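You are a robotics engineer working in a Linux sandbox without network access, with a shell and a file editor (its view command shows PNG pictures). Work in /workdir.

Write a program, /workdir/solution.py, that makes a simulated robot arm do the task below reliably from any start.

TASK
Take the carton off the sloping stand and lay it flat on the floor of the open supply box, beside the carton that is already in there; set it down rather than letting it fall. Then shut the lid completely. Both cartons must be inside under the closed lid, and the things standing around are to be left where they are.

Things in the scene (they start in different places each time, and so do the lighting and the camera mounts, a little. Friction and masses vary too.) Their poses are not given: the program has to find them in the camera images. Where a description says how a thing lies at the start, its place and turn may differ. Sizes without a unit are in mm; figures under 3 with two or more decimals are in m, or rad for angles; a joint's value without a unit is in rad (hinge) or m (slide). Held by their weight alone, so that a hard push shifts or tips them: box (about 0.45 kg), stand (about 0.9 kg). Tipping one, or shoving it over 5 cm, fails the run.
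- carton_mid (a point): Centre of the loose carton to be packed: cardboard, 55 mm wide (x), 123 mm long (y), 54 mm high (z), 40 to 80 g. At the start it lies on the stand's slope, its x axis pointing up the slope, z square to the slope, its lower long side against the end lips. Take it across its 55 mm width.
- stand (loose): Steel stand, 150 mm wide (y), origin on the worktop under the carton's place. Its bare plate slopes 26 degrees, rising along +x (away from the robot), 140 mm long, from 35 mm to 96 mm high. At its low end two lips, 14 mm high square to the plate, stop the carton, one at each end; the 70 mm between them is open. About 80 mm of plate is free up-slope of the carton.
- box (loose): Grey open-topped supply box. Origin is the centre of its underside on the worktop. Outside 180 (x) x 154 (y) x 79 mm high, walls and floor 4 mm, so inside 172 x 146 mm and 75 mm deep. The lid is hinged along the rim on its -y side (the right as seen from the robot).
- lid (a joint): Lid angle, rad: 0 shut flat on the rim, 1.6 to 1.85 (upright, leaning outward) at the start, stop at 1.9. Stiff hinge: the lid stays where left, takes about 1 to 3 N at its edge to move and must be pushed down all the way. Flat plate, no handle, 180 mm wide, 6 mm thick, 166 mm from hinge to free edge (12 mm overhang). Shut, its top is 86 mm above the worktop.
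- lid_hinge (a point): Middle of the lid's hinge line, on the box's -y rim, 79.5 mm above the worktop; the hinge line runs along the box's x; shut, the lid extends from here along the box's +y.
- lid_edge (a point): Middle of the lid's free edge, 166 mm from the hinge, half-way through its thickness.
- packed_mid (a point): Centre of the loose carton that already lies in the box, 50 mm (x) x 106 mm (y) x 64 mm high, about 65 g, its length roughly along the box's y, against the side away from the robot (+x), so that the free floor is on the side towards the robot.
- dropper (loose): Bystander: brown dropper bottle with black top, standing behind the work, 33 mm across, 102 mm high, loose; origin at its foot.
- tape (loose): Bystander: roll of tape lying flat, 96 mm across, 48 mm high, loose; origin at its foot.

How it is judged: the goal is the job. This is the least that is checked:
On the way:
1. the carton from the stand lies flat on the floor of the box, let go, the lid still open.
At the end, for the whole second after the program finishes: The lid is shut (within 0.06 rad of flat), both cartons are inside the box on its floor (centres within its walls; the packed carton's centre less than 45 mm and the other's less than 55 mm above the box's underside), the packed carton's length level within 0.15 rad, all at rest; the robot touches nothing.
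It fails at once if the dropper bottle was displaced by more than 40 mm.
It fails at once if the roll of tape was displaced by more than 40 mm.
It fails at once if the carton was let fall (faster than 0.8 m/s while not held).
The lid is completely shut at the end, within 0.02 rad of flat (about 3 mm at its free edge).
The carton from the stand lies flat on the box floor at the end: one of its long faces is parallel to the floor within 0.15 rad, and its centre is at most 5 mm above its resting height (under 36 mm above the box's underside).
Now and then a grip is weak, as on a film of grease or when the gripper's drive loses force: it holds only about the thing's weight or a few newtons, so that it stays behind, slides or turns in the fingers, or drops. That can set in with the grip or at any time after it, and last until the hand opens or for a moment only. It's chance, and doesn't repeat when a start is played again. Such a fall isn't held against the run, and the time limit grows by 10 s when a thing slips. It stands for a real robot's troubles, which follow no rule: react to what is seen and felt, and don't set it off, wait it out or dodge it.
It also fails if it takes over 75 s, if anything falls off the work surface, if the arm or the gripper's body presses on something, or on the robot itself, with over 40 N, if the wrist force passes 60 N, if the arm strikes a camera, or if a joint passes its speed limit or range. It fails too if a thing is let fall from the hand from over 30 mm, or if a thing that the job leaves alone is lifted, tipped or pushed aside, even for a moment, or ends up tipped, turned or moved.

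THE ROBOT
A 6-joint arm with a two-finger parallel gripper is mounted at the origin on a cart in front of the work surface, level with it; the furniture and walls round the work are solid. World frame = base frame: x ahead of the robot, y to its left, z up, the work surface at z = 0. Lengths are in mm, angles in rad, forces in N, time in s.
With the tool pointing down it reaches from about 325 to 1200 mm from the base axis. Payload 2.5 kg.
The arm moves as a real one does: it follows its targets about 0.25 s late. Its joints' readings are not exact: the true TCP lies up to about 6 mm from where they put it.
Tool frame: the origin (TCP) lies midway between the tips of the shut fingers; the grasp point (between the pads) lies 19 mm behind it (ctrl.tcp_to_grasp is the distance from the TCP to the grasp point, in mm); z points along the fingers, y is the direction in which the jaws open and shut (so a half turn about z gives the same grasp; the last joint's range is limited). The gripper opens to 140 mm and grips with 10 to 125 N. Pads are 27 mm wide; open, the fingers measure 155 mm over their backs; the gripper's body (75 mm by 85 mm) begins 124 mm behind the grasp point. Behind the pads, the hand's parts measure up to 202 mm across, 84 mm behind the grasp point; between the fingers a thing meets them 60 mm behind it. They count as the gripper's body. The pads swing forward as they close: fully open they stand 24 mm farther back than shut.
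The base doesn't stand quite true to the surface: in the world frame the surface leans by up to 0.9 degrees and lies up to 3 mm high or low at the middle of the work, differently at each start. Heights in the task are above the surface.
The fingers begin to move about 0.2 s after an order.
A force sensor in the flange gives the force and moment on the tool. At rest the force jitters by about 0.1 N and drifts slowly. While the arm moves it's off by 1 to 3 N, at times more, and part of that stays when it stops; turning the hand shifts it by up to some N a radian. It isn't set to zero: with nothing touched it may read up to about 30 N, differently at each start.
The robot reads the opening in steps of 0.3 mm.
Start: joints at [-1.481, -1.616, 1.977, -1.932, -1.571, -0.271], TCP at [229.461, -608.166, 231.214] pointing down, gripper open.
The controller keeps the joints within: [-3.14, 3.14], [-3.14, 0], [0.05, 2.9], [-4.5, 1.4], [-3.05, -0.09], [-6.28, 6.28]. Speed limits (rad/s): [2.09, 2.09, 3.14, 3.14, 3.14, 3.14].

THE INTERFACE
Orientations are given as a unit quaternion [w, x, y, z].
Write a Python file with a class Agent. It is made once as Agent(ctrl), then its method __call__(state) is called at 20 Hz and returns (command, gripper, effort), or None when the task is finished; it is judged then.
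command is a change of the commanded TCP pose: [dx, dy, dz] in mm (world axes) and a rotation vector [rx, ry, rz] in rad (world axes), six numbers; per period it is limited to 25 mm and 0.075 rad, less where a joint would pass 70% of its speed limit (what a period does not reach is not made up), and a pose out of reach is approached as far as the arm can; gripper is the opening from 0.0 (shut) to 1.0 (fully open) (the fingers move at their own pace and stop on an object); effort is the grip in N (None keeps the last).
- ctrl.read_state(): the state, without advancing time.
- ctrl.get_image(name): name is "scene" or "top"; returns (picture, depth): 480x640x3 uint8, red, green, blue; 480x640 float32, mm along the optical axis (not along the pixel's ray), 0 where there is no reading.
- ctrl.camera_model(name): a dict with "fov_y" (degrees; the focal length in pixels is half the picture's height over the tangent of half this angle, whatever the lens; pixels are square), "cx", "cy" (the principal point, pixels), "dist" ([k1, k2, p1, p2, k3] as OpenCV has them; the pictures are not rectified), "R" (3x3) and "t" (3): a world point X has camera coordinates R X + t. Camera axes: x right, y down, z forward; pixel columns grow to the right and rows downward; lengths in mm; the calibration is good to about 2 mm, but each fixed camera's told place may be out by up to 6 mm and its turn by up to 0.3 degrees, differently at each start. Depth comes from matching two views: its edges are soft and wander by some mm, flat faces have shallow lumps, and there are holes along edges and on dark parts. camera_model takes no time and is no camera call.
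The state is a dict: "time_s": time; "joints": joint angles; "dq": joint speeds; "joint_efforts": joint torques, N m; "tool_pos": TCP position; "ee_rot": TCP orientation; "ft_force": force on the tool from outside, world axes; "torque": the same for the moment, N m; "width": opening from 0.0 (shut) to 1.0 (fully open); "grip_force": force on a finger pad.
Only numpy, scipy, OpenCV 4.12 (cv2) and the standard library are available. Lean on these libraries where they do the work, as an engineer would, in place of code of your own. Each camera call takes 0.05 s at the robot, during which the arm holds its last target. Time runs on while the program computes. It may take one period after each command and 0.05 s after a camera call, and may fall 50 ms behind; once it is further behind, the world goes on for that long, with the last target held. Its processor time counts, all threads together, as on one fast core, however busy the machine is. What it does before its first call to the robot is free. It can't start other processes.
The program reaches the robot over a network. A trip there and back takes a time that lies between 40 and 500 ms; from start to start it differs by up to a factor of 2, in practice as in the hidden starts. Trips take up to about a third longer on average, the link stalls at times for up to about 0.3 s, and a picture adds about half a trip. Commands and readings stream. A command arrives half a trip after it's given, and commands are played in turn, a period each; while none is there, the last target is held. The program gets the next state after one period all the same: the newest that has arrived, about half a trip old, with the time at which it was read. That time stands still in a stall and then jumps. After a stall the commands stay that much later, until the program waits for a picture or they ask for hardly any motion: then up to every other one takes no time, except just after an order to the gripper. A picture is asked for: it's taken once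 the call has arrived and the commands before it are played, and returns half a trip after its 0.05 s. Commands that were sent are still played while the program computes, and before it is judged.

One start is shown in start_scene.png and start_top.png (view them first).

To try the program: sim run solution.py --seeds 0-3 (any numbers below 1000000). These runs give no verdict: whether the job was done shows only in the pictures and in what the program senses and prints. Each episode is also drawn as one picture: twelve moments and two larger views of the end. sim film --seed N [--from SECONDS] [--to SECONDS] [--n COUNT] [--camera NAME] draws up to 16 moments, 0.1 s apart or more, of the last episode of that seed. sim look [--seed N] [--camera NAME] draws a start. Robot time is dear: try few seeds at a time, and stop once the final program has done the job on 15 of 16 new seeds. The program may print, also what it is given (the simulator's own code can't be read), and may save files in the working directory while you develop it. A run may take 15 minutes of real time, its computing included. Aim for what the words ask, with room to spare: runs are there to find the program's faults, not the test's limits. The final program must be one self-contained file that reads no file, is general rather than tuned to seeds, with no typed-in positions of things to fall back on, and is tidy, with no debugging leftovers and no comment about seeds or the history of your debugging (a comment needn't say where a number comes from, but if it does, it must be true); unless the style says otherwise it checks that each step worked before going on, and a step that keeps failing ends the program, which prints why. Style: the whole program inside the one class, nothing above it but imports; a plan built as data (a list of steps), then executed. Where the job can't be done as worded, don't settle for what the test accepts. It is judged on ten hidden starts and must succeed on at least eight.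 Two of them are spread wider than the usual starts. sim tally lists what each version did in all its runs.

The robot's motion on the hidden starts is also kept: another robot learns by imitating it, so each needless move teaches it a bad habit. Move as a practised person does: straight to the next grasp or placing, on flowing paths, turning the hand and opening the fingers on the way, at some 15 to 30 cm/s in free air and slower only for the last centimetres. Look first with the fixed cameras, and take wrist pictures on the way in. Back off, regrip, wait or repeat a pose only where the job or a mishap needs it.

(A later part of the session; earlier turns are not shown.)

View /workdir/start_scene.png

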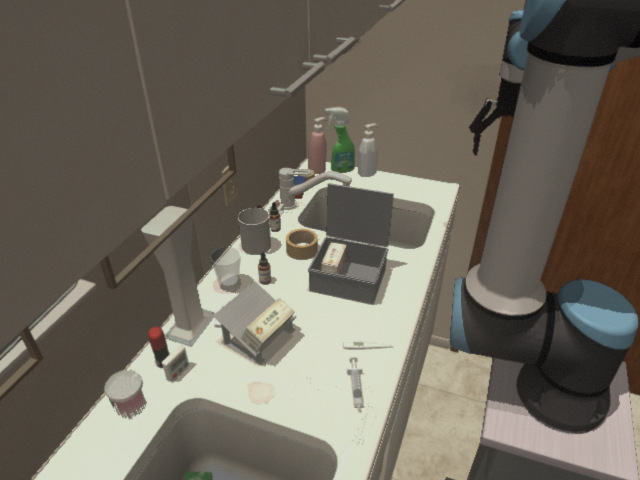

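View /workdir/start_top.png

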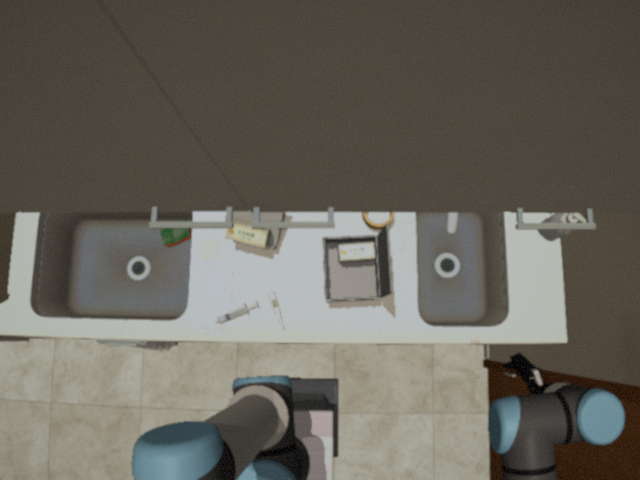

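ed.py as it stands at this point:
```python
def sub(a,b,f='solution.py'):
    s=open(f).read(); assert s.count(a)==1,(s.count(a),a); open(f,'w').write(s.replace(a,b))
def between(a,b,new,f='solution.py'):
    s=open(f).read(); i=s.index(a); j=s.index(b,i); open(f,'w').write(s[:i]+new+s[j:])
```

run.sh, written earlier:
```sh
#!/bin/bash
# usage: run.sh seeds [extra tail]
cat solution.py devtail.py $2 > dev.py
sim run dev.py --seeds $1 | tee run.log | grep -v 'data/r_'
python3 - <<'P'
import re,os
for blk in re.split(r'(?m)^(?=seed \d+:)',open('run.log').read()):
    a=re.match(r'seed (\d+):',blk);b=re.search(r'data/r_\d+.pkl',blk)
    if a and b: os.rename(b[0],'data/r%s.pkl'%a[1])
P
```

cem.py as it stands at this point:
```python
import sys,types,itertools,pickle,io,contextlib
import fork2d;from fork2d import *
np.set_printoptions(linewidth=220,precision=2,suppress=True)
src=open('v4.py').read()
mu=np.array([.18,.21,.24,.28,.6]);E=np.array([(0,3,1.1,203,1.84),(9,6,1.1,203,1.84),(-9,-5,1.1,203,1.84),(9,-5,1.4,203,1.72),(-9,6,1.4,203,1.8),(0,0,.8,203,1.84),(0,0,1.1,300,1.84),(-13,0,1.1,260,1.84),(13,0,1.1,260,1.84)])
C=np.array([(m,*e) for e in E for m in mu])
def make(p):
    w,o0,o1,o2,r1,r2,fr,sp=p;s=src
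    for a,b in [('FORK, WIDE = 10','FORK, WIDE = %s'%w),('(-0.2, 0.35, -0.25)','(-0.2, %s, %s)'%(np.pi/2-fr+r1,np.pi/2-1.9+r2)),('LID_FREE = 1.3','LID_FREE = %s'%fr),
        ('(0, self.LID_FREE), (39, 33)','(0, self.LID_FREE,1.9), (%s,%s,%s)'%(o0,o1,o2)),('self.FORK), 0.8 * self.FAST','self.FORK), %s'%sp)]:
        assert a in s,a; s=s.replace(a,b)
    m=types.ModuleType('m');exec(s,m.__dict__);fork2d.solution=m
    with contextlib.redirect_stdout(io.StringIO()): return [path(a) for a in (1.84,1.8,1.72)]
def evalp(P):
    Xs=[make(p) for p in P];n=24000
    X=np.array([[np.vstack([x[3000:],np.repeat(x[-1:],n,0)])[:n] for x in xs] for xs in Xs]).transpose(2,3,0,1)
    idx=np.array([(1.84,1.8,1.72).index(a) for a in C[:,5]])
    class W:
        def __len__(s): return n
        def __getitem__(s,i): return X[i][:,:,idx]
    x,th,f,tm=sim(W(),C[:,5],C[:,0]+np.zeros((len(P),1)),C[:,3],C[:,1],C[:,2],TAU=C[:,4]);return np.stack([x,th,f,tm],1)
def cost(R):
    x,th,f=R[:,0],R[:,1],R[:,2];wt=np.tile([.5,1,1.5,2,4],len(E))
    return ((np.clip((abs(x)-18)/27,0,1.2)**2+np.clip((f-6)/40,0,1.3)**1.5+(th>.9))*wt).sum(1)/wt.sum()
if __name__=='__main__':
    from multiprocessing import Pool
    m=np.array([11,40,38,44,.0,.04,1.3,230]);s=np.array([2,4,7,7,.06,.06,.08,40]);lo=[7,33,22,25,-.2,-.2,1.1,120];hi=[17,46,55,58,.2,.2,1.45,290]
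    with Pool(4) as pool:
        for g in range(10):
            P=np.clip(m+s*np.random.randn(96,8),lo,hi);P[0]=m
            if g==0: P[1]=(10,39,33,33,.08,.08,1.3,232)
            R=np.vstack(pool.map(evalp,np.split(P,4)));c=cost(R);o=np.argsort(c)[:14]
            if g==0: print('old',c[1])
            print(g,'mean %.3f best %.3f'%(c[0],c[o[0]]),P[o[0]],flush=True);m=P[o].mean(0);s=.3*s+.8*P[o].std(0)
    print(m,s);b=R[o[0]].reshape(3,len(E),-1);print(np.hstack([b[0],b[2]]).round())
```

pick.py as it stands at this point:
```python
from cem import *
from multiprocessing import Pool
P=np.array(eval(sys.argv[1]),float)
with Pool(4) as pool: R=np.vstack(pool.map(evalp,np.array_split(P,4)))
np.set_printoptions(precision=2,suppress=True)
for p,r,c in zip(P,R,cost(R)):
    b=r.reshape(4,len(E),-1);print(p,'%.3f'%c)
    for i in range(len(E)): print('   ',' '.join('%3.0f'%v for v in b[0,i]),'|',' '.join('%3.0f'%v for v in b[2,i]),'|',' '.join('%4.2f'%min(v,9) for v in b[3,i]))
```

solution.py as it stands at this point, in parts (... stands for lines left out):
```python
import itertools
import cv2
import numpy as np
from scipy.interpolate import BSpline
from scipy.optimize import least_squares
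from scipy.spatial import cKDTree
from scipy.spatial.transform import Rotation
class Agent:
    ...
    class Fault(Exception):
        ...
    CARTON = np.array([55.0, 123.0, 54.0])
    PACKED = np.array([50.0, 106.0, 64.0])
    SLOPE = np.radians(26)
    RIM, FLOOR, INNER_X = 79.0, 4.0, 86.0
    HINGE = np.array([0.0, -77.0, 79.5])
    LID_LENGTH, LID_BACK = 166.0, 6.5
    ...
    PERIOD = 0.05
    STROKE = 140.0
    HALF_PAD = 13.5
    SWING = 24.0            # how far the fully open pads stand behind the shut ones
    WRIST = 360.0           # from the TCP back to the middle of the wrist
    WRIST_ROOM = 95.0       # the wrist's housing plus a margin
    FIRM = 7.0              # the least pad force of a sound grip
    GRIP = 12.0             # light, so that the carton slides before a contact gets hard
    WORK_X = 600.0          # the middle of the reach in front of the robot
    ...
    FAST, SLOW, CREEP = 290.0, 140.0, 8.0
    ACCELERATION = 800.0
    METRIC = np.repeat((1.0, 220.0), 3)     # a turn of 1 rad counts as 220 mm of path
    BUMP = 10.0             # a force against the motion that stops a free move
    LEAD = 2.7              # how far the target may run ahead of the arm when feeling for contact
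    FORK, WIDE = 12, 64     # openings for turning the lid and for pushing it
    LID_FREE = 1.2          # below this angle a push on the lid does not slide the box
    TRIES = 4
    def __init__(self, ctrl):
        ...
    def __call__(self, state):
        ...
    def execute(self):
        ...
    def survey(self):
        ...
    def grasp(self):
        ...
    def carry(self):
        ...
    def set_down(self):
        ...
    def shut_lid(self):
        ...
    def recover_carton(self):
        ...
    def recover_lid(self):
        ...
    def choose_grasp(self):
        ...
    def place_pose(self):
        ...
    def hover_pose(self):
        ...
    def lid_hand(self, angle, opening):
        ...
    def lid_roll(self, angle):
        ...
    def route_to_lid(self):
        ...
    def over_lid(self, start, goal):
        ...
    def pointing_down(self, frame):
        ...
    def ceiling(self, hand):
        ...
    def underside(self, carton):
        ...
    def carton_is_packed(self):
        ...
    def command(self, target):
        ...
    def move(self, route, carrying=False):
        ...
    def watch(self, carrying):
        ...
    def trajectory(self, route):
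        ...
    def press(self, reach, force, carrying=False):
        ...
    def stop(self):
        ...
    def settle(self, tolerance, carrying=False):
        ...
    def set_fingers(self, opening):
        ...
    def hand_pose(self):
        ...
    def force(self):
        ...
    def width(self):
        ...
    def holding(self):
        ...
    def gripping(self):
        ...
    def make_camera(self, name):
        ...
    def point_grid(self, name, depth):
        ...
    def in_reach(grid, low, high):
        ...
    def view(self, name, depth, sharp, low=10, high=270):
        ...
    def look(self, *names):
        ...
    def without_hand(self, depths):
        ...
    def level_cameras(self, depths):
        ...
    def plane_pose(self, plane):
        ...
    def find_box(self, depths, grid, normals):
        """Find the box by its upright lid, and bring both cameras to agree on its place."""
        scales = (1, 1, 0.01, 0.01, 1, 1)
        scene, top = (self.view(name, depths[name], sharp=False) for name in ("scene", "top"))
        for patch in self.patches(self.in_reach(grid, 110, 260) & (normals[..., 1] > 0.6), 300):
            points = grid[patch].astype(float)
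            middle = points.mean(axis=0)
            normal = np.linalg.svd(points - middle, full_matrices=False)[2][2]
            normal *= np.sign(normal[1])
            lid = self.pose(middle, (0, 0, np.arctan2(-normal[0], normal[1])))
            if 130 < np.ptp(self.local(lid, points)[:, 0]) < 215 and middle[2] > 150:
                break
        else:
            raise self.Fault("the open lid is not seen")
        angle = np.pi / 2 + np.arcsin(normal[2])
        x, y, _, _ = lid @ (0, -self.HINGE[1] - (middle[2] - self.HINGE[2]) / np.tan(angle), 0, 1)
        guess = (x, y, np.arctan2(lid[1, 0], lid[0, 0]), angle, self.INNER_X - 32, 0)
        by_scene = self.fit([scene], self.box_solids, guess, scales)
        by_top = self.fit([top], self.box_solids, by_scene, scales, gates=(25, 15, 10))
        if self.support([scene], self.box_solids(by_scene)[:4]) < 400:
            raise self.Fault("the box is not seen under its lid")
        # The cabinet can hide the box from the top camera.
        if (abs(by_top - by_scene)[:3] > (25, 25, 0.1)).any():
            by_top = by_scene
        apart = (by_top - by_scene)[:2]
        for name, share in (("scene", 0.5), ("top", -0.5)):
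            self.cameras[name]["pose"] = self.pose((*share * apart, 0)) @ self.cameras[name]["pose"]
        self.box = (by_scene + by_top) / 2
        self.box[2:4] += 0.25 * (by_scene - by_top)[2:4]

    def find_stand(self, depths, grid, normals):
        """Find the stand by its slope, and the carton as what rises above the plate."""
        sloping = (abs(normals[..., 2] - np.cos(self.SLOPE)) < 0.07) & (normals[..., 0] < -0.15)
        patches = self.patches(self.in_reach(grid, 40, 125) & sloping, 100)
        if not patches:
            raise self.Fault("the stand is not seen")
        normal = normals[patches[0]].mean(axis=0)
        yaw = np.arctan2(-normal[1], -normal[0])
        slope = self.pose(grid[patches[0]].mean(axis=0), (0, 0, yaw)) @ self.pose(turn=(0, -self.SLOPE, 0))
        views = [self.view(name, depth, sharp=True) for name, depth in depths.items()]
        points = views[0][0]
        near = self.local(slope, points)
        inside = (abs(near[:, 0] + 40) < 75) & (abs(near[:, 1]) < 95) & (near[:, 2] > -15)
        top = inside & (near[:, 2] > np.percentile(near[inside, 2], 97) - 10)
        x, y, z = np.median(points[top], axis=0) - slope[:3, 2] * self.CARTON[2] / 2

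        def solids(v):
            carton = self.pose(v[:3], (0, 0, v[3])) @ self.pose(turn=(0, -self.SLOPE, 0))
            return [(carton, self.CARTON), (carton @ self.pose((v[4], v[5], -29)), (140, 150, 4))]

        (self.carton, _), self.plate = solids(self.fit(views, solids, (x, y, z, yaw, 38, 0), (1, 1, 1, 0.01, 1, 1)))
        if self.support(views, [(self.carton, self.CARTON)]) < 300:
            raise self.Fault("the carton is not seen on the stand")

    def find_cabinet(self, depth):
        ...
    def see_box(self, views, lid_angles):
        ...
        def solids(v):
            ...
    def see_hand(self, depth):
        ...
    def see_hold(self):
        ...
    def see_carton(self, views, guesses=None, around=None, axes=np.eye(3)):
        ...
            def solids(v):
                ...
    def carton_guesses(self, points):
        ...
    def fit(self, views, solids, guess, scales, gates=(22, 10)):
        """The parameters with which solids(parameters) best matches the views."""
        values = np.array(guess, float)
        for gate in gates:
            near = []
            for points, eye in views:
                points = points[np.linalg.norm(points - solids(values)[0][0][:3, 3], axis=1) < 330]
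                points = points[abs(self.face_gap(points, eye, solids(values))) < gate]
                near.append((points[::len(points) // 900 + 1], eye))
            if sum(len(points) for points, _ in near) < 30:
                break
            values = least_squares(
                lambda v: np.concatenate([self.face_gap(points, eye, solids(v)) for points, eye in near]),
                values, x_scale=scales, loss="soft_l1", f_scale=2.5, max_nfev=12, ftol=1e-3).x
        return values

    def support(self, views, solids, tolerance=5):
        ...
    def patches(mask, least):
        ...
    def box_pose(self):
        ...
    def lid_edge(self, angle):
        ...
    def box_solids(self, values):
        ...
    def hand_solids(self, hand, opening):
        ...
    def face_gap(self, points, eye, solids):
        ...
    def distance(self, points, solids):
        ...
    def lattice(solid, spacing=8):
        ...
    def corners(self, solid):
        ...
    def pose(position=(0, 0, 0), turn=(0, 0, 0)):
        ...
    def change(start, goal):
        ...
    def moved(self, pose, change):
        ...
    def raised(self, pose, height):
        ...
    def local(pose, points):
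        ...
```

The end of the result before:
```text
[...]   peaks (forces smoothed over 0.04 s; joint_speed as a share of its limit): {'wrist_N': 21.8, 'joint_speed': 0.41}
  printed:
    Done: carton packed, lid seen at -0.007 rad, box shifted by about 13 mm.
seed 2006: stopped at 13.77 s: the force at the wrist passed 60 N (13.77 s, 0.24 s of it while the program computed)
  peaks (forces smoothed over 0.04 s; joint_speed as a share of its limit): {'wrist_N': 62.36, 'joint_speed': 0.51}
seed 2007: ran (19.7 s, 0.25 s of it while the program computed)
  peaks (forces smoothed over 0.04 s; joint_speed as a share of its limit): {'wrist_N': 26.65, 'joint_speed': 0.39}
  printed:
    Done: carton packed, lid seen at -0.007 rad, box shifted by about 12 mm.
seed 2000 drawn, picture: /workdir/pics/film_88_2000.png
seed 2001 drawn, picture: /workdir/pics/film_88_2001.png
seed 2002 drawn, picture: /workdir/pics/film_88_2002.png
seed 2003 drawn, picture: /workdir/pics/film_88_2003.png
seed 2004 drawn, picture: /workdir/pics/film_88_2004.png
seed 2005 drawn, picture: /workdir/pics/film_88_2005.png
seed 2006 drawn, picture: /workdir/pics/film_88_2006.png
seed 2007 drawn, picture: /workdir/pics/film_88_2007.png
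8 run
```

```bash
cd /workdir && sim film --seed 2006 --from 12.2 --to 13.77 --n 16; cat devtail.py
```

View /workdir/pics/film_88_2006.png

```text
picture: /workdir/pics/part_4_2006.png

Base = Agent
import pickle, time
class Spy:
    def __init__(s,c): s.c=c; s.tcp_to_grasp=c.tcp_to_grasp; s.pics=[]
    def camera_model(s,n): return s.c.camera_model(n)
    def read_state(s): return s.c.read_state()
    def get_image(s,n):
        r=s.c.get_image(n); s.pics.append((n,r,s.c.read_state())); return r
class Agent(Base):
    def __init__(s,c):
        s.log=[]; s.marks=[]; s.phase=''
        Base.__init__(s,Spy(c))
        s.plan=[(n,s.wrap(n,a),r and s.wrap('remedy',r)) for n,a,r in s.plan]
    def wrap(s,n,a):
        def g():
            s.phase=n
            try: r=yield from a()
            finally:
                s.marks.append((n,s.state['time_s'],{k:np.copy(getattr(s,k)) for k in('box','carton','hold','target') if hasattr(s,k)},len(s.ctrl.pics)))
            return r
        return g
    def __call__(s,st):
        r=s.hook(Base.__call__(s,st))
        s.log.append((s.phase,st,s.target.copy(),s.opening))
        if r is None:
            s.ctrl.get_image('scene')
            f='data/r_%d.pkl'%time.time_ns(); print(f)
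            pickle.dump(dict(log=s.log,marks=s.marks,pics=s.ctrl.pics,worktop=s.worktop,cams={n:(s.ctrl.camera_model(n),c['pose']) for n,c in s.cameras.items()},plate=getattr(s,'plate',None)),open(f,'wb'))
        return r
    def hook(s,r): return r
```

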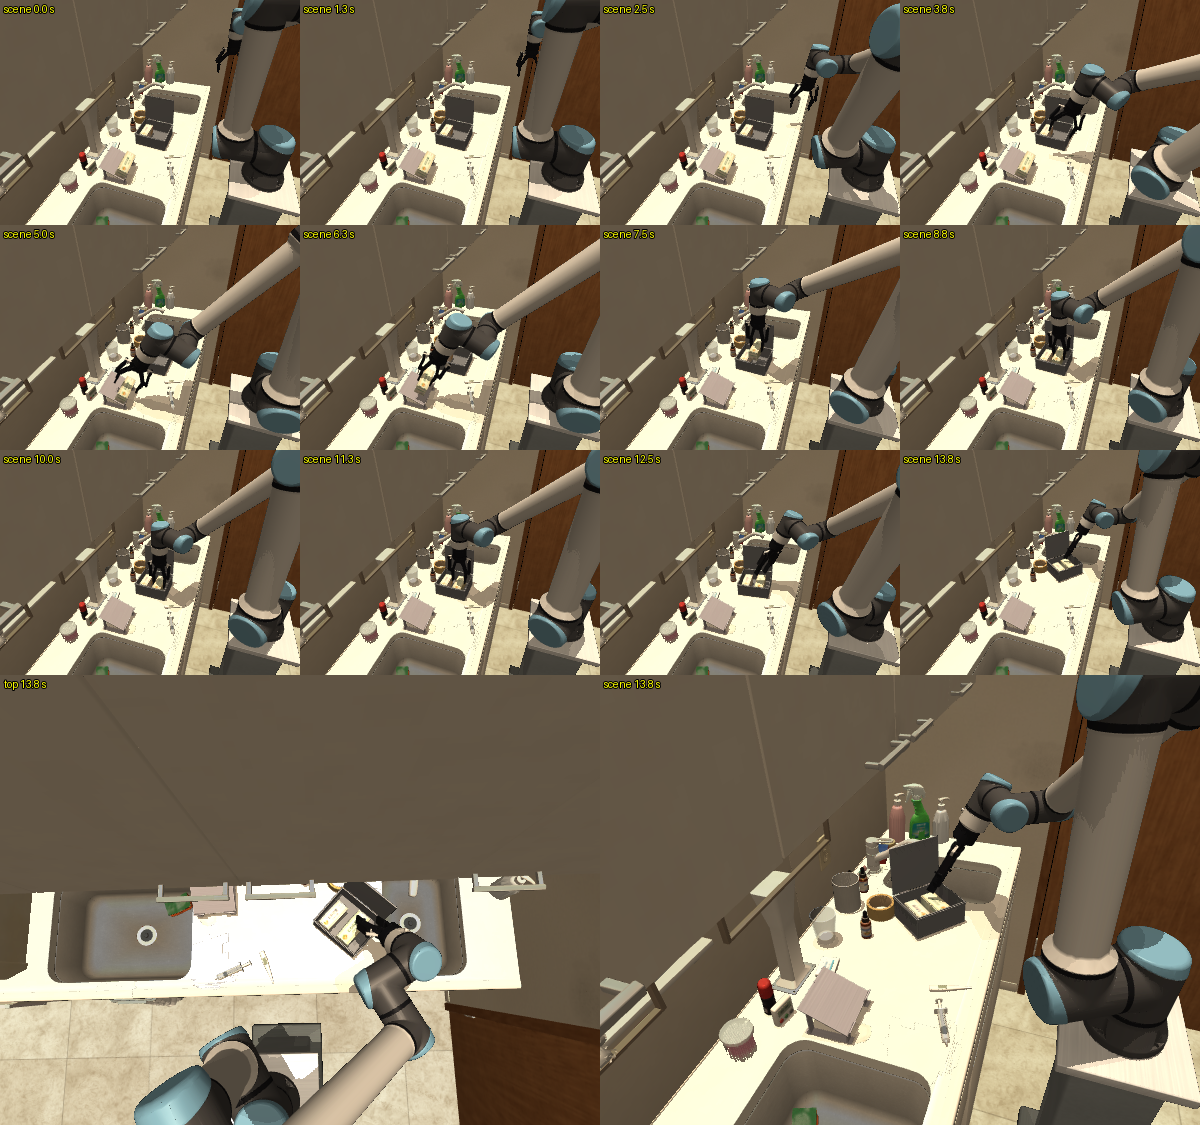

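View /workdir/pics/part_4_2006.png

```bash
cd /workdir && cat > early.py <<'E'

Dev = Agent
class Agent(Dev):
    n=0
    def route_to_lid(s):
        r=Dev.route_to_lid(s);np.set_printoptions(precision=2,suppress=True)
        print(s.box,s.cabinet_front,s.cabinet_bottom,s.target[:3,3])
        for p in r: print(s.change(s.target,p[0]))
        return r
    def hook(s,r):
        if s.phase=='shut lid':
            s.n+=1
            if s.n>24: return None
        return r
E
./run.sh 2006 early.py
```

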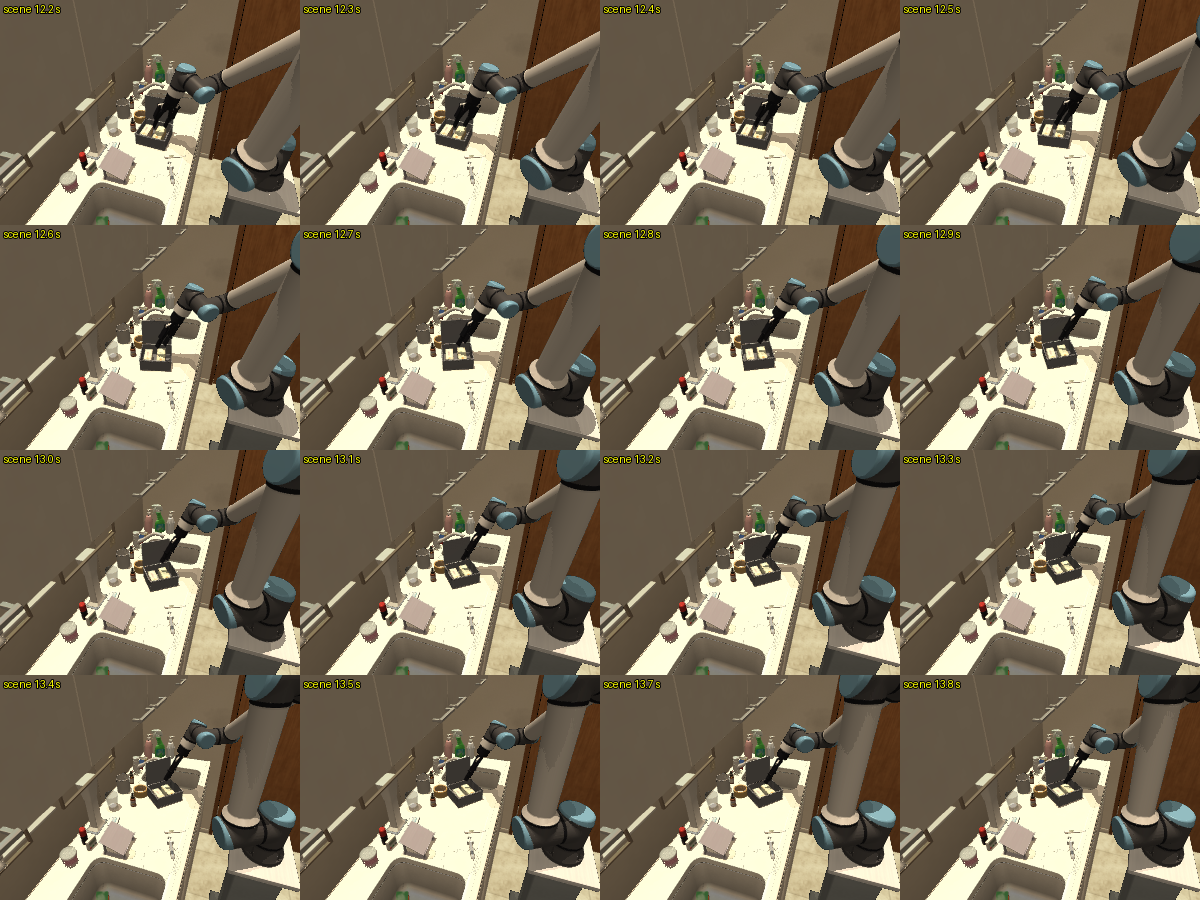

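```text
seed 2006: ran (10.8 s, 0.23 s of it while the program computed)
  peaks (forces smoothed over 0.04 s; joint_speed as a share of its limit): {'wrist_N': 4.34, 'joint_speed': 0.57}
  printed:
    8.5 s, step 'carry': the carton is not seen
    8.8 s, step 'carry': the carton is not seen
    9.0 s, step 'carry': the carton is not seen
    9.2 s, step 'carry': the carton is not seen
    Giving up: step 'carry' failed 4 times.
seed 2006 drawn, picture: /workdir/pics/film_89_2006.png
1 run
```

```bash
cd /workdir && cat replay.py ov.py; python3 - <<'E'
import pickle,numpy as np
np.set_printoptions(precision=2,suppress=True,linewidth=200)
r=pickle.load(open('data/r2006.pkl','rb'))
for n,t,d,k in r['marks']: print(n,round(t,1),d['box'],d['target'][:3,3],d['carton'][:3,3],k)
E
python3 ov.py 2006
```

View /workdir/pics/a.png

```text
import pickle,numpy as np,cv2
from solution import Agent
np.set_printoptions(linewidth=200,precision=2,suppress=True)
class C:
    tcp_to_grasp=18.8
    def __init__(s,r): s.r=r;s.i=0;s.st=r['log'][0][1]
    def camera_model(s,n): return s.r['cams'][n][0]
    def get_image(s,n):
        p=s.r['pics'][s.i];s.i+=1;assert p[0]==n;s.st=p[2];return p[1]
    def read_state(s): return s.st
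def start(s,cls=Agent):
    r=pickle.load(open('data/r%s.pkl'%s,'rb'));a=cls(C(r));list(a.survey());return r,a
import sys,pickle,numpy as np,cv2
from solution import Agent
from perc import draw
A=Agent.__new__(Agent);rows=[]
for s in sys.argv[1:]:
    r=pickle.load(open('data/r%s.pkl'%s,'rb'));row=[];last=0
    for n,t,d,k in r['marks']:
        if k==last: continue
        last=k
        if n=='shut lid': continue
        j=max(i for i in range(k) if r['pics'][i][0]=='scene');m,pose=r['cams']['scene']
        told=np.eye(4);told[:3,:3]=m['R'];told[:3,3]=m['t'];W=np.linalg.inv(told)@np.linalg.inv(pose)
        im=cv2.resize(r['pics'][j][1][0][...,::-1],None,fx=5,fy=5,interpolation=cv2.INTER_CUBIC)
        draw(im,m,W,A.box_solids(d['box'][:6])[:4],5,(255,100,0));draw(im,m,W,[(d['carton'],A.CARTON)],5,(0,0,255))
        c=m['R']@(W@d['carton'][:,3])[:3]+m['t'];u=(c[:2]/c[2]*506+(m['cx'],m['cy']))*5
        x=cv2.getRectSubPix(im,(460,460),tuple(u));cv2.putText(x,'%s %s %.1f'%(s,n,t),(5,20),0,.6,(0,255,0),2);row.append(x)
    rows+=row
while len(rows)%4 and len(rows)%3: rows.append(rows[0]*0)
w=3 if len(rows)%3==0 and len(rows)<13 else 4
while len(rows)%w: rows.append(rows[0]*0)
cv2.imwrite('pics/a.png',np.vstack([np.hstack(rows[i:i+w]) for i in range(0,len(rows),w)]))
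survey 0.5 [591.34 -98.62  -0.04   0.06  57.32  14.08] [ 230.98 -609.06  232.33] [650.07 197.49  73.53] 2
grasp 5.4 [591.34 -98.62  -0.04   0.06  57.32  14.08] [657.11 198.38  70.31] [650.07 197.49  73.53] 2
carry 8.5 [591.34 -98.62  -0.04   0.06  57.32  14.08] [ 563.49 -110.44  157.42] [650.07 197.49  73.53] 3
remedy 8.5 [591.34 -98.62  -0.04   0.06  57.32  14.08] [ 563.49 -110.44  157.42] [650.07 197.49  73.53] 3
carry 8.8 [591.34 -98.62  -0.04   0.06  57.32  14.08] [ 563.49 -110.44  157.42] [650.07 197.49  73.53] 4
remedy 8.8 [591.34 -98.62  -0.04   0.06  57.32  14.08] [ 563.49 -110.44  157.42] [650.07 197.49  73.53] 4
carry 9.0 [591.34 -98.62  -0.04   0.06  57.32  14.08] [ 563.49 -110.44  157.42] [650.07 197.49  73.53] 5
remedy 9.0 [591.34 -98.62  -0.04   0.06  57.32  14.08] [ 563.49 -110.44  157.42] [650.07 197.49  73.53] 5
carry 9.2 [591.34 -98.62  -0.04   0.06  57.32  14.08] [ 563.49 -110.44  157.42] [650.07 197.49  73.53] 6
```

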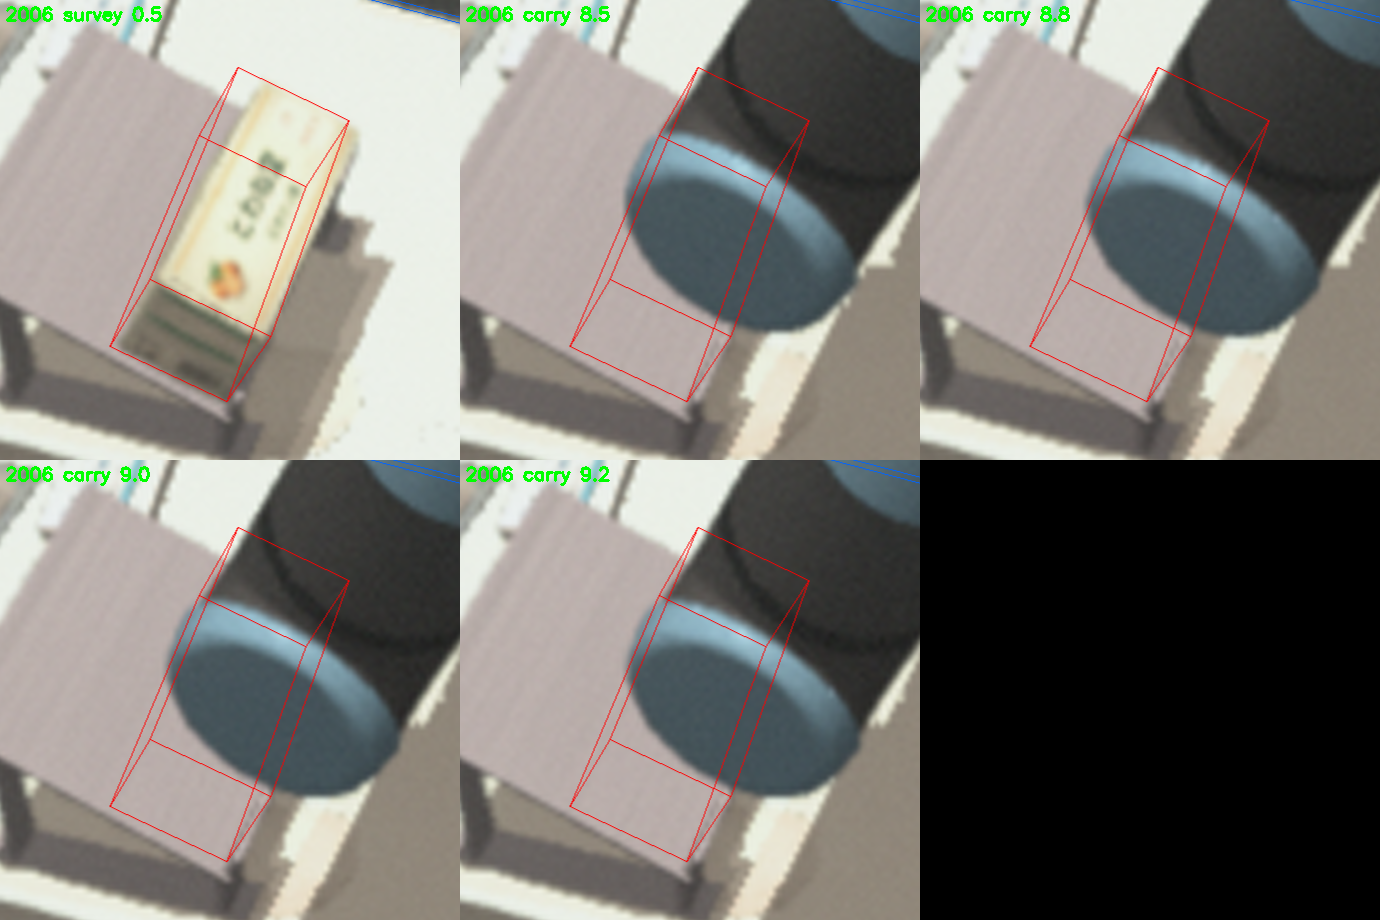

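```bash
cd /workdir && cat > both.py <<'E'
import glob,re,sys
from replay import *
class B(Agent):
    def fit(s,views,*a,**k):
        r=Agent.fit(s,views,*a,**k);s.__dict__.setdefault('F',[]).append((r,views,a[0]));return r
for f in sorted(glob.glob('data/r[0-9]*.pkl')):
    s=re.search(r'r(\d+)',f)[1]
    try: r,a=start(s,B)
    except Exception as e: print(s,'ERR',repr(e));continue
    (sc,v0,_),(tp,v1,_),(st,v2,sol)=a.F[:3];S=a.box_solids(sc)
    print('%5s'%s,sc,'d',tp-sc,'top sup',[a.support(v1,x,10) for x in (S[:4],S[4:5],S[5:])],'stand',st[[0,1,2,4,5]].round(),[a.support([v],sol(st)[:1]) for v in v2])
E
python3 both.py
```

```text
    0 [ 475.71 -213.25    0.11    1.65   43.84   10.37] d [11.41  3.32  0.01 -0.    5.45  6.99] top sup [np.int64(313), np.int64(951), np.int64(496)] stand [643. 117.  72.  38.  -7.] [np.int64(1175), np.int64(659)]
    1 [ 587.06 -229.11   -0.04    1.71   52.93  -11.69] d [-6.47  8.56 -0.01  0.03  0.73 -6.49] top sup [np.int64(392), np.int64(1190), np.int64(790)] stand [592.  37.  72.  32.   8.] [np.int64(1165), np.int64(834)]
   10 [ 479.51 -237.29    0.18    1.83   62.08   16.35] d [  6.36  -2.61  -0.03  -0.01 -14.27 -11.02] top sup [np.int64(711), np.int64(1579), np.int64(525)] stand [549. -11.  73.  41. -16.] [np.int64(1071), np.int64(817)]
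 1007 [ 634.04 -181.68   -0.16    1.81   51.36    8.28] d [-1.9  -1.28 -0.01  0.    5.05  9.51] top sup [np.int64(273), np.int64(1123), np.int64(424)] stand [557.  46.  73.  34.   8.] [np.int64(1105), np.int64(859)]
 1008 [ 460.82 -290.58   -0.25    1.83   48.81   -2.14] d [16.21  1.21  0.03 -0.01 -0.97 -6.25] top sup [np.int64(626), np.int64(1567), np.int64(479)] stand [529.  38.  71.  35.  -2.] [np.int64(1046), np.int64(785)]
 1015 [ 543.2  -205.47    0.09    1.78   48.25   20.8 ] d [ 2.87  7.68  0.02 -0.01 -0.47  2.74] top sup [np.int64(503), np.int64(1162), np.int64(668)] stand [611. 182.  72.  37.  11.] [np.int64(1222), np.int64(866)]
   11 [ 477.06 -298.     -0.18    1.81   54.55    3.26] d [-2.21  1.52  0.   -0.01 -4.5   1.33] top sup [np.int64(818), np.int64(1730), np.int64(586)] stand [563. 140.  73.  32.   3.] [np.int64(1263), np.int64(850)]
   12 [ 559.82 -227.93   -0.2     1.72   54.56  -17.86] d [ 1.46  5.78  0.01  0.   -1.48 -1.2 ] top sup [np.int64(452), np.int64(1027), np.int64(706)] stand [654.  87.  73.  36.  -5.] [np.int64(1071), np.int64(629)]
   13 [ 518.56 -215.21   -0.26    1.71   56.45  -17.04] d [10.35  0.86 -0.01  0.    0.47 -5.37] top sup [np.int64(437), np.int64(974), np.int64(592)] stand [631. 195.  71.  41.  -7.] [np.int64(1246), np.int64(683)]
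   14 [ 600.08 -180.97    0.1     1.72   45.24    3.26] d [-4.96  3.99 -0.    0.02  3.75  8.76] top sup [np.int64(494), np.int64(1162), np.int64(645)] stand [580. 141.  72.  32.   6.] [np.int64(1367), np.int64(847)]
   15 [ 462.13 -286.26   -0.07    1.82   54.45    2.67] d [ 3.93  1.38  0.   -0.    0.99 -1.75] top sup [np.int64(825), np.int64(1815), np.int64(525)] stand [657. 205.  72.  38. -16.] [np.int64(1210), np.int64(499)]
   17 [ 462.53 -227.84    0.05    1.61   53.17  -18.71] d [-11.32   3.79  -0.01  -0.     6.05  -2.37] top sup [np.int64(114), np.int64(835), np.int64(637)] stand [627. -50.  72.  40.   7.] [np.int64(867), np.int64(807)]
   19 [ 539.21 -235.08    0.03    1.75   52.18   -8.54] d [ 8.52  5.79 -0.01  0.01  0.75 -5.15] top sup [np.int64(439), np.int64(1323), np.int64(599)] stand [632. 170.  72.  37.  -2.] [np.int64(1242), np.int64(803)]
    2 [ 492.32 -213.76   -0.22    1.76   49.02   -4.5 ] d [ 7.53 -6.69 -0.03 -0.   -2.3  -8.31] top sup [np.int64(415), np.int64(1180), np.int64(504)] stand [628. 150.  72.  41.   3.] [np.int64(1245), np.int64(869)]
   20 [ 482.98 -254.02    0.24    1.8    58.99   -7.93] d [ 4.24 -4.52 -0.02  0.   -0.56  4.4 ] top sup [np.int64(476), np.int64(1563), np.int64(554)] stand [517. 151.  73.  33.   9.] [np.int64(1356), np.int64(903)]
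 2006 [ 598.83 -102.7    -0.05    1.6    45.45   11.79] d [-14.98   8.16   0.03  -6.17  23.75   4.58] top sup [np.int64(70), np.int64(1), np.int64(617)] stand [650. 197.  74.  35.  -4.] [np.int64(884), np.int64(319)]
   21 [ 574.12 -202.48   -0.2     1.77   55.52   21.02] d [ 3.32  7.53  0.01  0.02 -0.91 -0.05] top sup [np.int64(403), np.int64(1187), np.int64(671)] stand [549. 175.  74.  28.   2.] [np.int64(1277), np.int64(936)]
   22 [ 552.87 -217.77    0.16    1.8    44.11   -2.23] d [10.07 -4.55  0.01  0.01  6.84 -0.14] top sup [np.int64(399), np.int64(1423), np.int64(484)] stand [603.  75.  72.  37.  -4.] [np.int64(1010), np.int64(777)]
   23 [ 548.6  -128.66   -0.13    1.7    49.48  -19.91] d [ 4.98 -1.12 -0.    0.01  3.13 -2.07] top sup [np.int64(430), np.int64(754), np.int64(624)] stand [678. 178.  76.  31.   6.] [np.int64(1236), np.int64(314)]
   25 [ 566.82 -278.19    0.14    1.73   57.12   -5.54] d [ 5.93  2.5   0.01 -0.01  4.76  1.07] top sup [np.int64(802), np.int64(1371), np.int64(546)] stand [546. -53.  72.  36.   3.] [np.int64(938), np.int64(787)]
   26 [ 538.09 -214.89   -0.18    1.66   50.51   25.4 ] d [-5.87 -3.18  0.01  0.    0.38  1.5 ] top sup [np.int64(426), np.int64(787), np.int64(699)] stand [594.  32.  74.  31.   5.] [np.int64(997), np.int64(791)]
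   27 [ 549.71 -135.22   -0.15    1.7    47.73   10.57] d [ 2.01 -6.28  0.01 -0.    3.35 10.46] top sup [np.int64(401), np.int64(662), np.int64(606)] stand [663. 174.  73.  37.  -4.] [np.int64(1162), np.int64(390)]
   28 [ 519.06 -178.62    0.23    1.68   62.49    3.11] d [ 5.18  1.03  0.01  0.   -2.39 14.7 ] top sup [np.int64(494), np.int64(1044), np.int64(713)] stand [542. 146.  73.  35.   2.] [np.int64(1196), np.int64(884)]
    3 [ 526.98 -146.12   -0.16    1.83   53.29   -1.06] d [-1.71 -6.74 -0.01  0.01 -6.1   0.55] top sup [np.int64(401), np.int64(1253), np.int64(516)] stand [622.  23.  72.  35.   5.] [np.int64(998), np.int64(735)]
   30 [ 520.64 -257.74   -0.19    1.8    57.4    16.61] d [-2.8  -7.52 -0.01 -0.01 -3.31  6.27] top sup [np.int64(388), np.int64(1314), np.int64(702)] stand [536.  11.  72.  35.  -6.] [np.int64(985), np.int64(802)]
    4 [ 620.57 -237.44   -0.16    1.7    53.96   -4.55] d [ -3.96   2.3   -0.01   0.    -1.86 -11.28] top sup [np.int64(427), np.int64(1020), np.int64(731)] stand [558.  96.  73.  30.  -4.] [np.int64(1099), np.int64(944)]
    5 [ 561.85 -252.99   -0.23    1.82   50.5    -5.34] d [-6.45 -2.89  0.01 -0.02  0.19 -4.03] top sup [np.int64(429), np.int64(1362), np.int64(689)] stand [623. 126.  73.  32.  -6.] [np.int64(1185), np.int64(804)]
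    6 [ 526.03 -136.91   -0.08    1.79   54.9   -21.36] d [-3.89 -6.09  0.01  0.02  1.73  0.5 ] top sup [np.int64(382), np.int64(1040), np.int64(741)] stand [588.  84.  73.  33.   6.] [np.int64(1125), np.int64(807)]
    7 [ 571.68 -293.3     0.16    1.74   49.07  -12.25] d [10.68 -1.65 -0.01 -0.02  1.4  -0.56] top sup [np.int64(753), np.int64(1461), np.int64(594)] stand [608. 140.  72.  39.   9.] [np.int64(1244), np.int64(901)]
    8 [ 506.08 -269.7    -0.06    1.71   49.52  -15.74] d [-5.84  3.99  0.01 -0.01  0.73  4.76] top sup [np.int64(698), np.int64(1261), np.int64(735)] stand [580. 172.  73.  36.  -2.] [np.int64(1193), np.int64(840)]
    9 [ 470.31 -188.54   -0.15    1.79   50.04  -14.14] d [12.28 -3.7  -0.    0.   -5.98 -6.36] top sup [np.int64(320), np.int64(1310), np.int64(484)] stand [630. 155.  71.  40.   4.] [np.int64(1173), np.int64(705)]
```

```bash
cd /workdir && python3 - <<'E'
from ed import *
between("        by_top = self.fit([top]","    def find_stand",'''        if self.support([scene], self.box_solids(by_scene)[:4]) < 400 or not 1.4 < by_scene[3] < 2.0:
            raise self.Fault("the box is not seen under an upright lid")
        by_top = self.fit([top], self.box_solids, by_scene, scales, gates=(25, 15, 10))
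        # From above, the walls and the lid can be edge-on or hidden by the cabinet.
        walls_seen = self.support([top], self.box_solids(by_top)[:4], 10) > 200
        if not walls_seen or (abs(by_top - by_scene) > (25, 25, 0.1, 0.1, 25, 25)).any():
            by_top = by_scene
        apart = (by_top - by_scene)[:2]
        for name, share in (("scene", 0.5), ("top", -0.5)):
            self.cameras[name]["pose"] = self.pose((*share * apart, 0)) @ self.cameras[name]["pose"]
        self.box = by_scene + (by_top - by_scene) * (0.5, 0.5, 0.25, 0, 0.5, 0.5)

''')
sub('''        """The parameters with which solids(parameters) best matches the views."""
        values = np.array(guess, float)
''','''        """The parameters with which solids(parameters) best matches the views; unseen ones keep their guess."""
        def residuals(v, near):
            gaps = [self.face_gap(points, eye, solids(v)) for points, eye in near]
            return np.concatenate(gaps + [0.2 * (v - guess) / scales])

        values = np.array(guess, float)
''')
between("            values = least_squares(","        return values",'''            values = least_squares(residuals, values, x_scale=scales, loss="soft_l1", f_scale=2.5,
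                                   max_nfev=12, ftol=1e-3, args=(near,)).x
''')
E
python3 both.py | sed 's/np.int64//g' | grep -E '^ *(2006|17|10|1008|9|0|23) '; python3 -c "
from replay import *
for s in (2006,17):
    r,a=start(s);print(a.box,a.carton[:3,3])"
python3 - <<'E'
s=open('/workdir/cem.py').read()
s=s.replace("open('v4.py')","open('v5.py')")
a=s.index("mu=np.array");b=s.index("C=np.array")
s=s[:a]+"mu=np.array([.2,.23,.27,.32,.42]);E=np.array([(0,2,1.1,203,1.84),(8,5,1.1,203,1.84),(-8,-4,1.1,203,1.84),(8,-4,1.4,203,1.72),(-8,5,1.4,203,1.8),(0,0,.8,203,1.8),(0,0,1.1,280,1.84),(-11,0,1.1,240,1.8),(11,0,1.1,240,1.72)])\n"+s[b:]
a=s.index("    w,o0");b=s.index("        assert a in s")
s=s[:a]+'''    w,o1,om,o2,r1,rm,r2,fr,mid=p;s=src
    for a,b in [('FORK, WIDE = 12','FORK, WIDE = %s'%w),('(0, self.LID_FREE, 1.9), (-0.2, 0.35, -0.28)','(0,self.LID_FREE,%s,1.9),(-0.2, %s, %s,%s)'%(mid,np.pi/2-fr+r1,np.pi/2-mid+rm,np.pi/2-1.9+r2)),('LID_FREE = 1.2','LID_FREE = %s'%fr),
        ('(self.LID_FREE, 1.9), (39, 49)','(0, self.LID_FREE,%s,1.9), (39,%s,%s,%s)'%(mid,o1,om,o2))]:
'''+s[b:]
s=s.replace("wt=np.tile([.5,1,1.5,2,4],len(E))","wt=np.tile([.3,.8,2,3,3],len(E))").replace("(np.clip((abs(x)-18)/27,0,1.2)**2+","(abs(x)/100+np.clip((abs(x)-25)/20,0,1.2)**2+").replace("np.clip((f-6)/40,0,1.3)**1.5","1.5*np.clip((f-6)/40,0,1.3)**1.5")
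a=s.index("    m=np.array([11");b=s.index("    with Pool")
s=s[:a]+"    m=np.array([12,39,45,44,0,.05,.08,1.2,1.58]);s=np.array([1.5,5,4,5,.05,.05,.05,.08,.06]);lo=[8,28,30,28,-.2,-.2,-.2,1.1,1.45];hi=[17,50,50,50,.2,.2,.2,1.4,1.7]\n"+s[b:]
s=s.replace("randn(96,8)","randn(96,9)").replace("P[1]=(10,39,33,33,.08,.08,1.3,232)","P[1]=(12,39,44,49,-.02,.015,.05,1.2,1.55)").replace("reshape(3,","reshape(4,").replace("range(10)","range(12)")
open('/workdir/cem.py','w').write(s)
E
cp solution.py v5.py; time OMP_NUM_THREADS=1 python3 cem.py
```

```text
    0 [ 474.67 -213.32    0.11    1.65   47.84    9.34] d [12.31  3.39  0.02 -0.    0.    7.53] top sup [(297), (950), (500)] stand [643. 117.  72.  39.  -7.] [(1179), (657)]
   10 [ 481.1  -236.97    0.18    1.83   60.09    8.39] d [  4.61  -2.97  -0.03  -0.01 -10.64  -2.67] top sup [(719), (1578), (543)] stand [549. -11.  73.  40. -16.] [(1079), (828)]
 1008 [ 460.81 -290.58   -0.25    1.83   48.82   -2.08] d [16.17  1.18  0.03 -0.01 -0.   -0.  ] top sup [(626), (1567), (479)] stand [529.  38.  71.  35.  -2.] [(1046), (788)]
   17 [ 462.19 -227.85    0.05    1.61   52.98  -20.04] d [-8.86  3.85 -0.02 -0.    4.16 -0.79] top sup [(114), (836), (641)] stand [624. -51.  70.  43.   8.] [(843), (733)]
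 2006 [ 598.82 -102.69   -0.05    1.6    45.48   11.19] d [-14.66   7.18   0.03  -0.    23.39   5.85] top sup [(70), (1), (617)] stand [650. 197.  73.  38.  -3.] [(885), (329)]
   23 [ 548.38 -128.5    -0.13    1.7    49.75  -19.99] d [ 5.27 -1.05 -0.    0.01  2.67 -2.81] top sup [(430), (754), (624)] stand [678. 178.  76.  31.  -1.] [(1235), (316)]
    9 [ 470.24 -188.64   -0.15    1.79   50.04  -14.15] d [12.33 -3.59 -0.    0.   -6.66 -6.19] top sup [(319), (1310), (484)] stand [630. 155.  71.  41.  13.] [(1169), (704)]
[591.49 -99.1   -0.04   1.6   57.18  14.12] [650.14 197.25  73.47]
[ 462.19 -227.85    0.05    1.61   52.98  -20.04] [623.98 -51.01  70.23]
old 0.13545820950019968
0 mean 0.130 best 0.101 [11.38 34.98 39.15 45.36  0.01  0.07  0.12  1.3   1.65]
1 mean 0.110 best 0.079 [12.39 41.12 39.59 48.08  0.01  0.1   0.11  1.3   1.64]
2 mean 0.093 best 0.075 [13.3  40.86 41.33 49.53  0.01  0.08  0.15  1.22  1.63]
3 mean 0.085 best 0.077 [11.7  39.61 40.6  49.59  0.    0.06  0.12  1.2   1.62]
4 mean 0.077 best 0.069 [12.58 43.26 41.22 49.61 -0.03  0.06  0.11  1.16  1.6 ]
5 mean 0.069 best 0.068 [12.35 42.6  39.16 50.    0.    0.07  0.13  1.19  1.63]
6 mean 0.072 best 0.068 [12.03 44.25 40.98 49.1  -0.    0.06  0.12  1.21  1.61]
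7 mean 0.065 best 0.065 [12.03 42.29 40.18 49.04 -0.01  0.06  0.11  1.18  1.6 ]
8 mean 0.065 best 0.064 [11.9  42.14 40.27 49.25 -0.01  0.06  0.1   1.21  1.62]
9 mean 0.066 best 0.066 [11.88 42.04 39.65 48.78 -0.01  0.06  0.11  1.18  1.62]
10 mean 0.068 best 0.065 [11.91 42.3  38.86 48.45  0.    0.06  0.12  1.19  1.59]
11 mean 0.069 best 0.062 [11.94 41.7  39.09 48.64 -0.01  0.05  0.11  1.22  1.57]
[12.   42.41 39.72 48.7  -0.01  0.06  0.11  1.2   1.61] [0.14 1.16 0.42 0.48 0.01 0.01 0.01 0.02 0.02]
[[19. 17.  2.  0.  0.  7.  7.  3.  3.  3.]
 [30. 31. 11.  3.  1. 13. 17.  3.  2.  2.]
 [ 9.  5.  2.  0.  0. 32. 18.  5.  3.  3.]
 [14. 10.  8.  7.  4.  3.  3.  3.  3.  3.]
 [15. 15.  0.  0.  0. 18. 18.  3.  3.  3.]
 [18. 18.  0.  0.  0.  8.  7.  2.  2.  2.]
 [21. 20. 18.  8.  0. 12.  8.  8.  4.  4.]
 [10.  8.  5.  0.  0. 22. 16.  8.  3.  3.]
 [33. 13.  8.  7.  4. 10.  3.  3.  3.  3.]]

real	6m12.884s
user	24m22.058s
sys	0m6.985s
```

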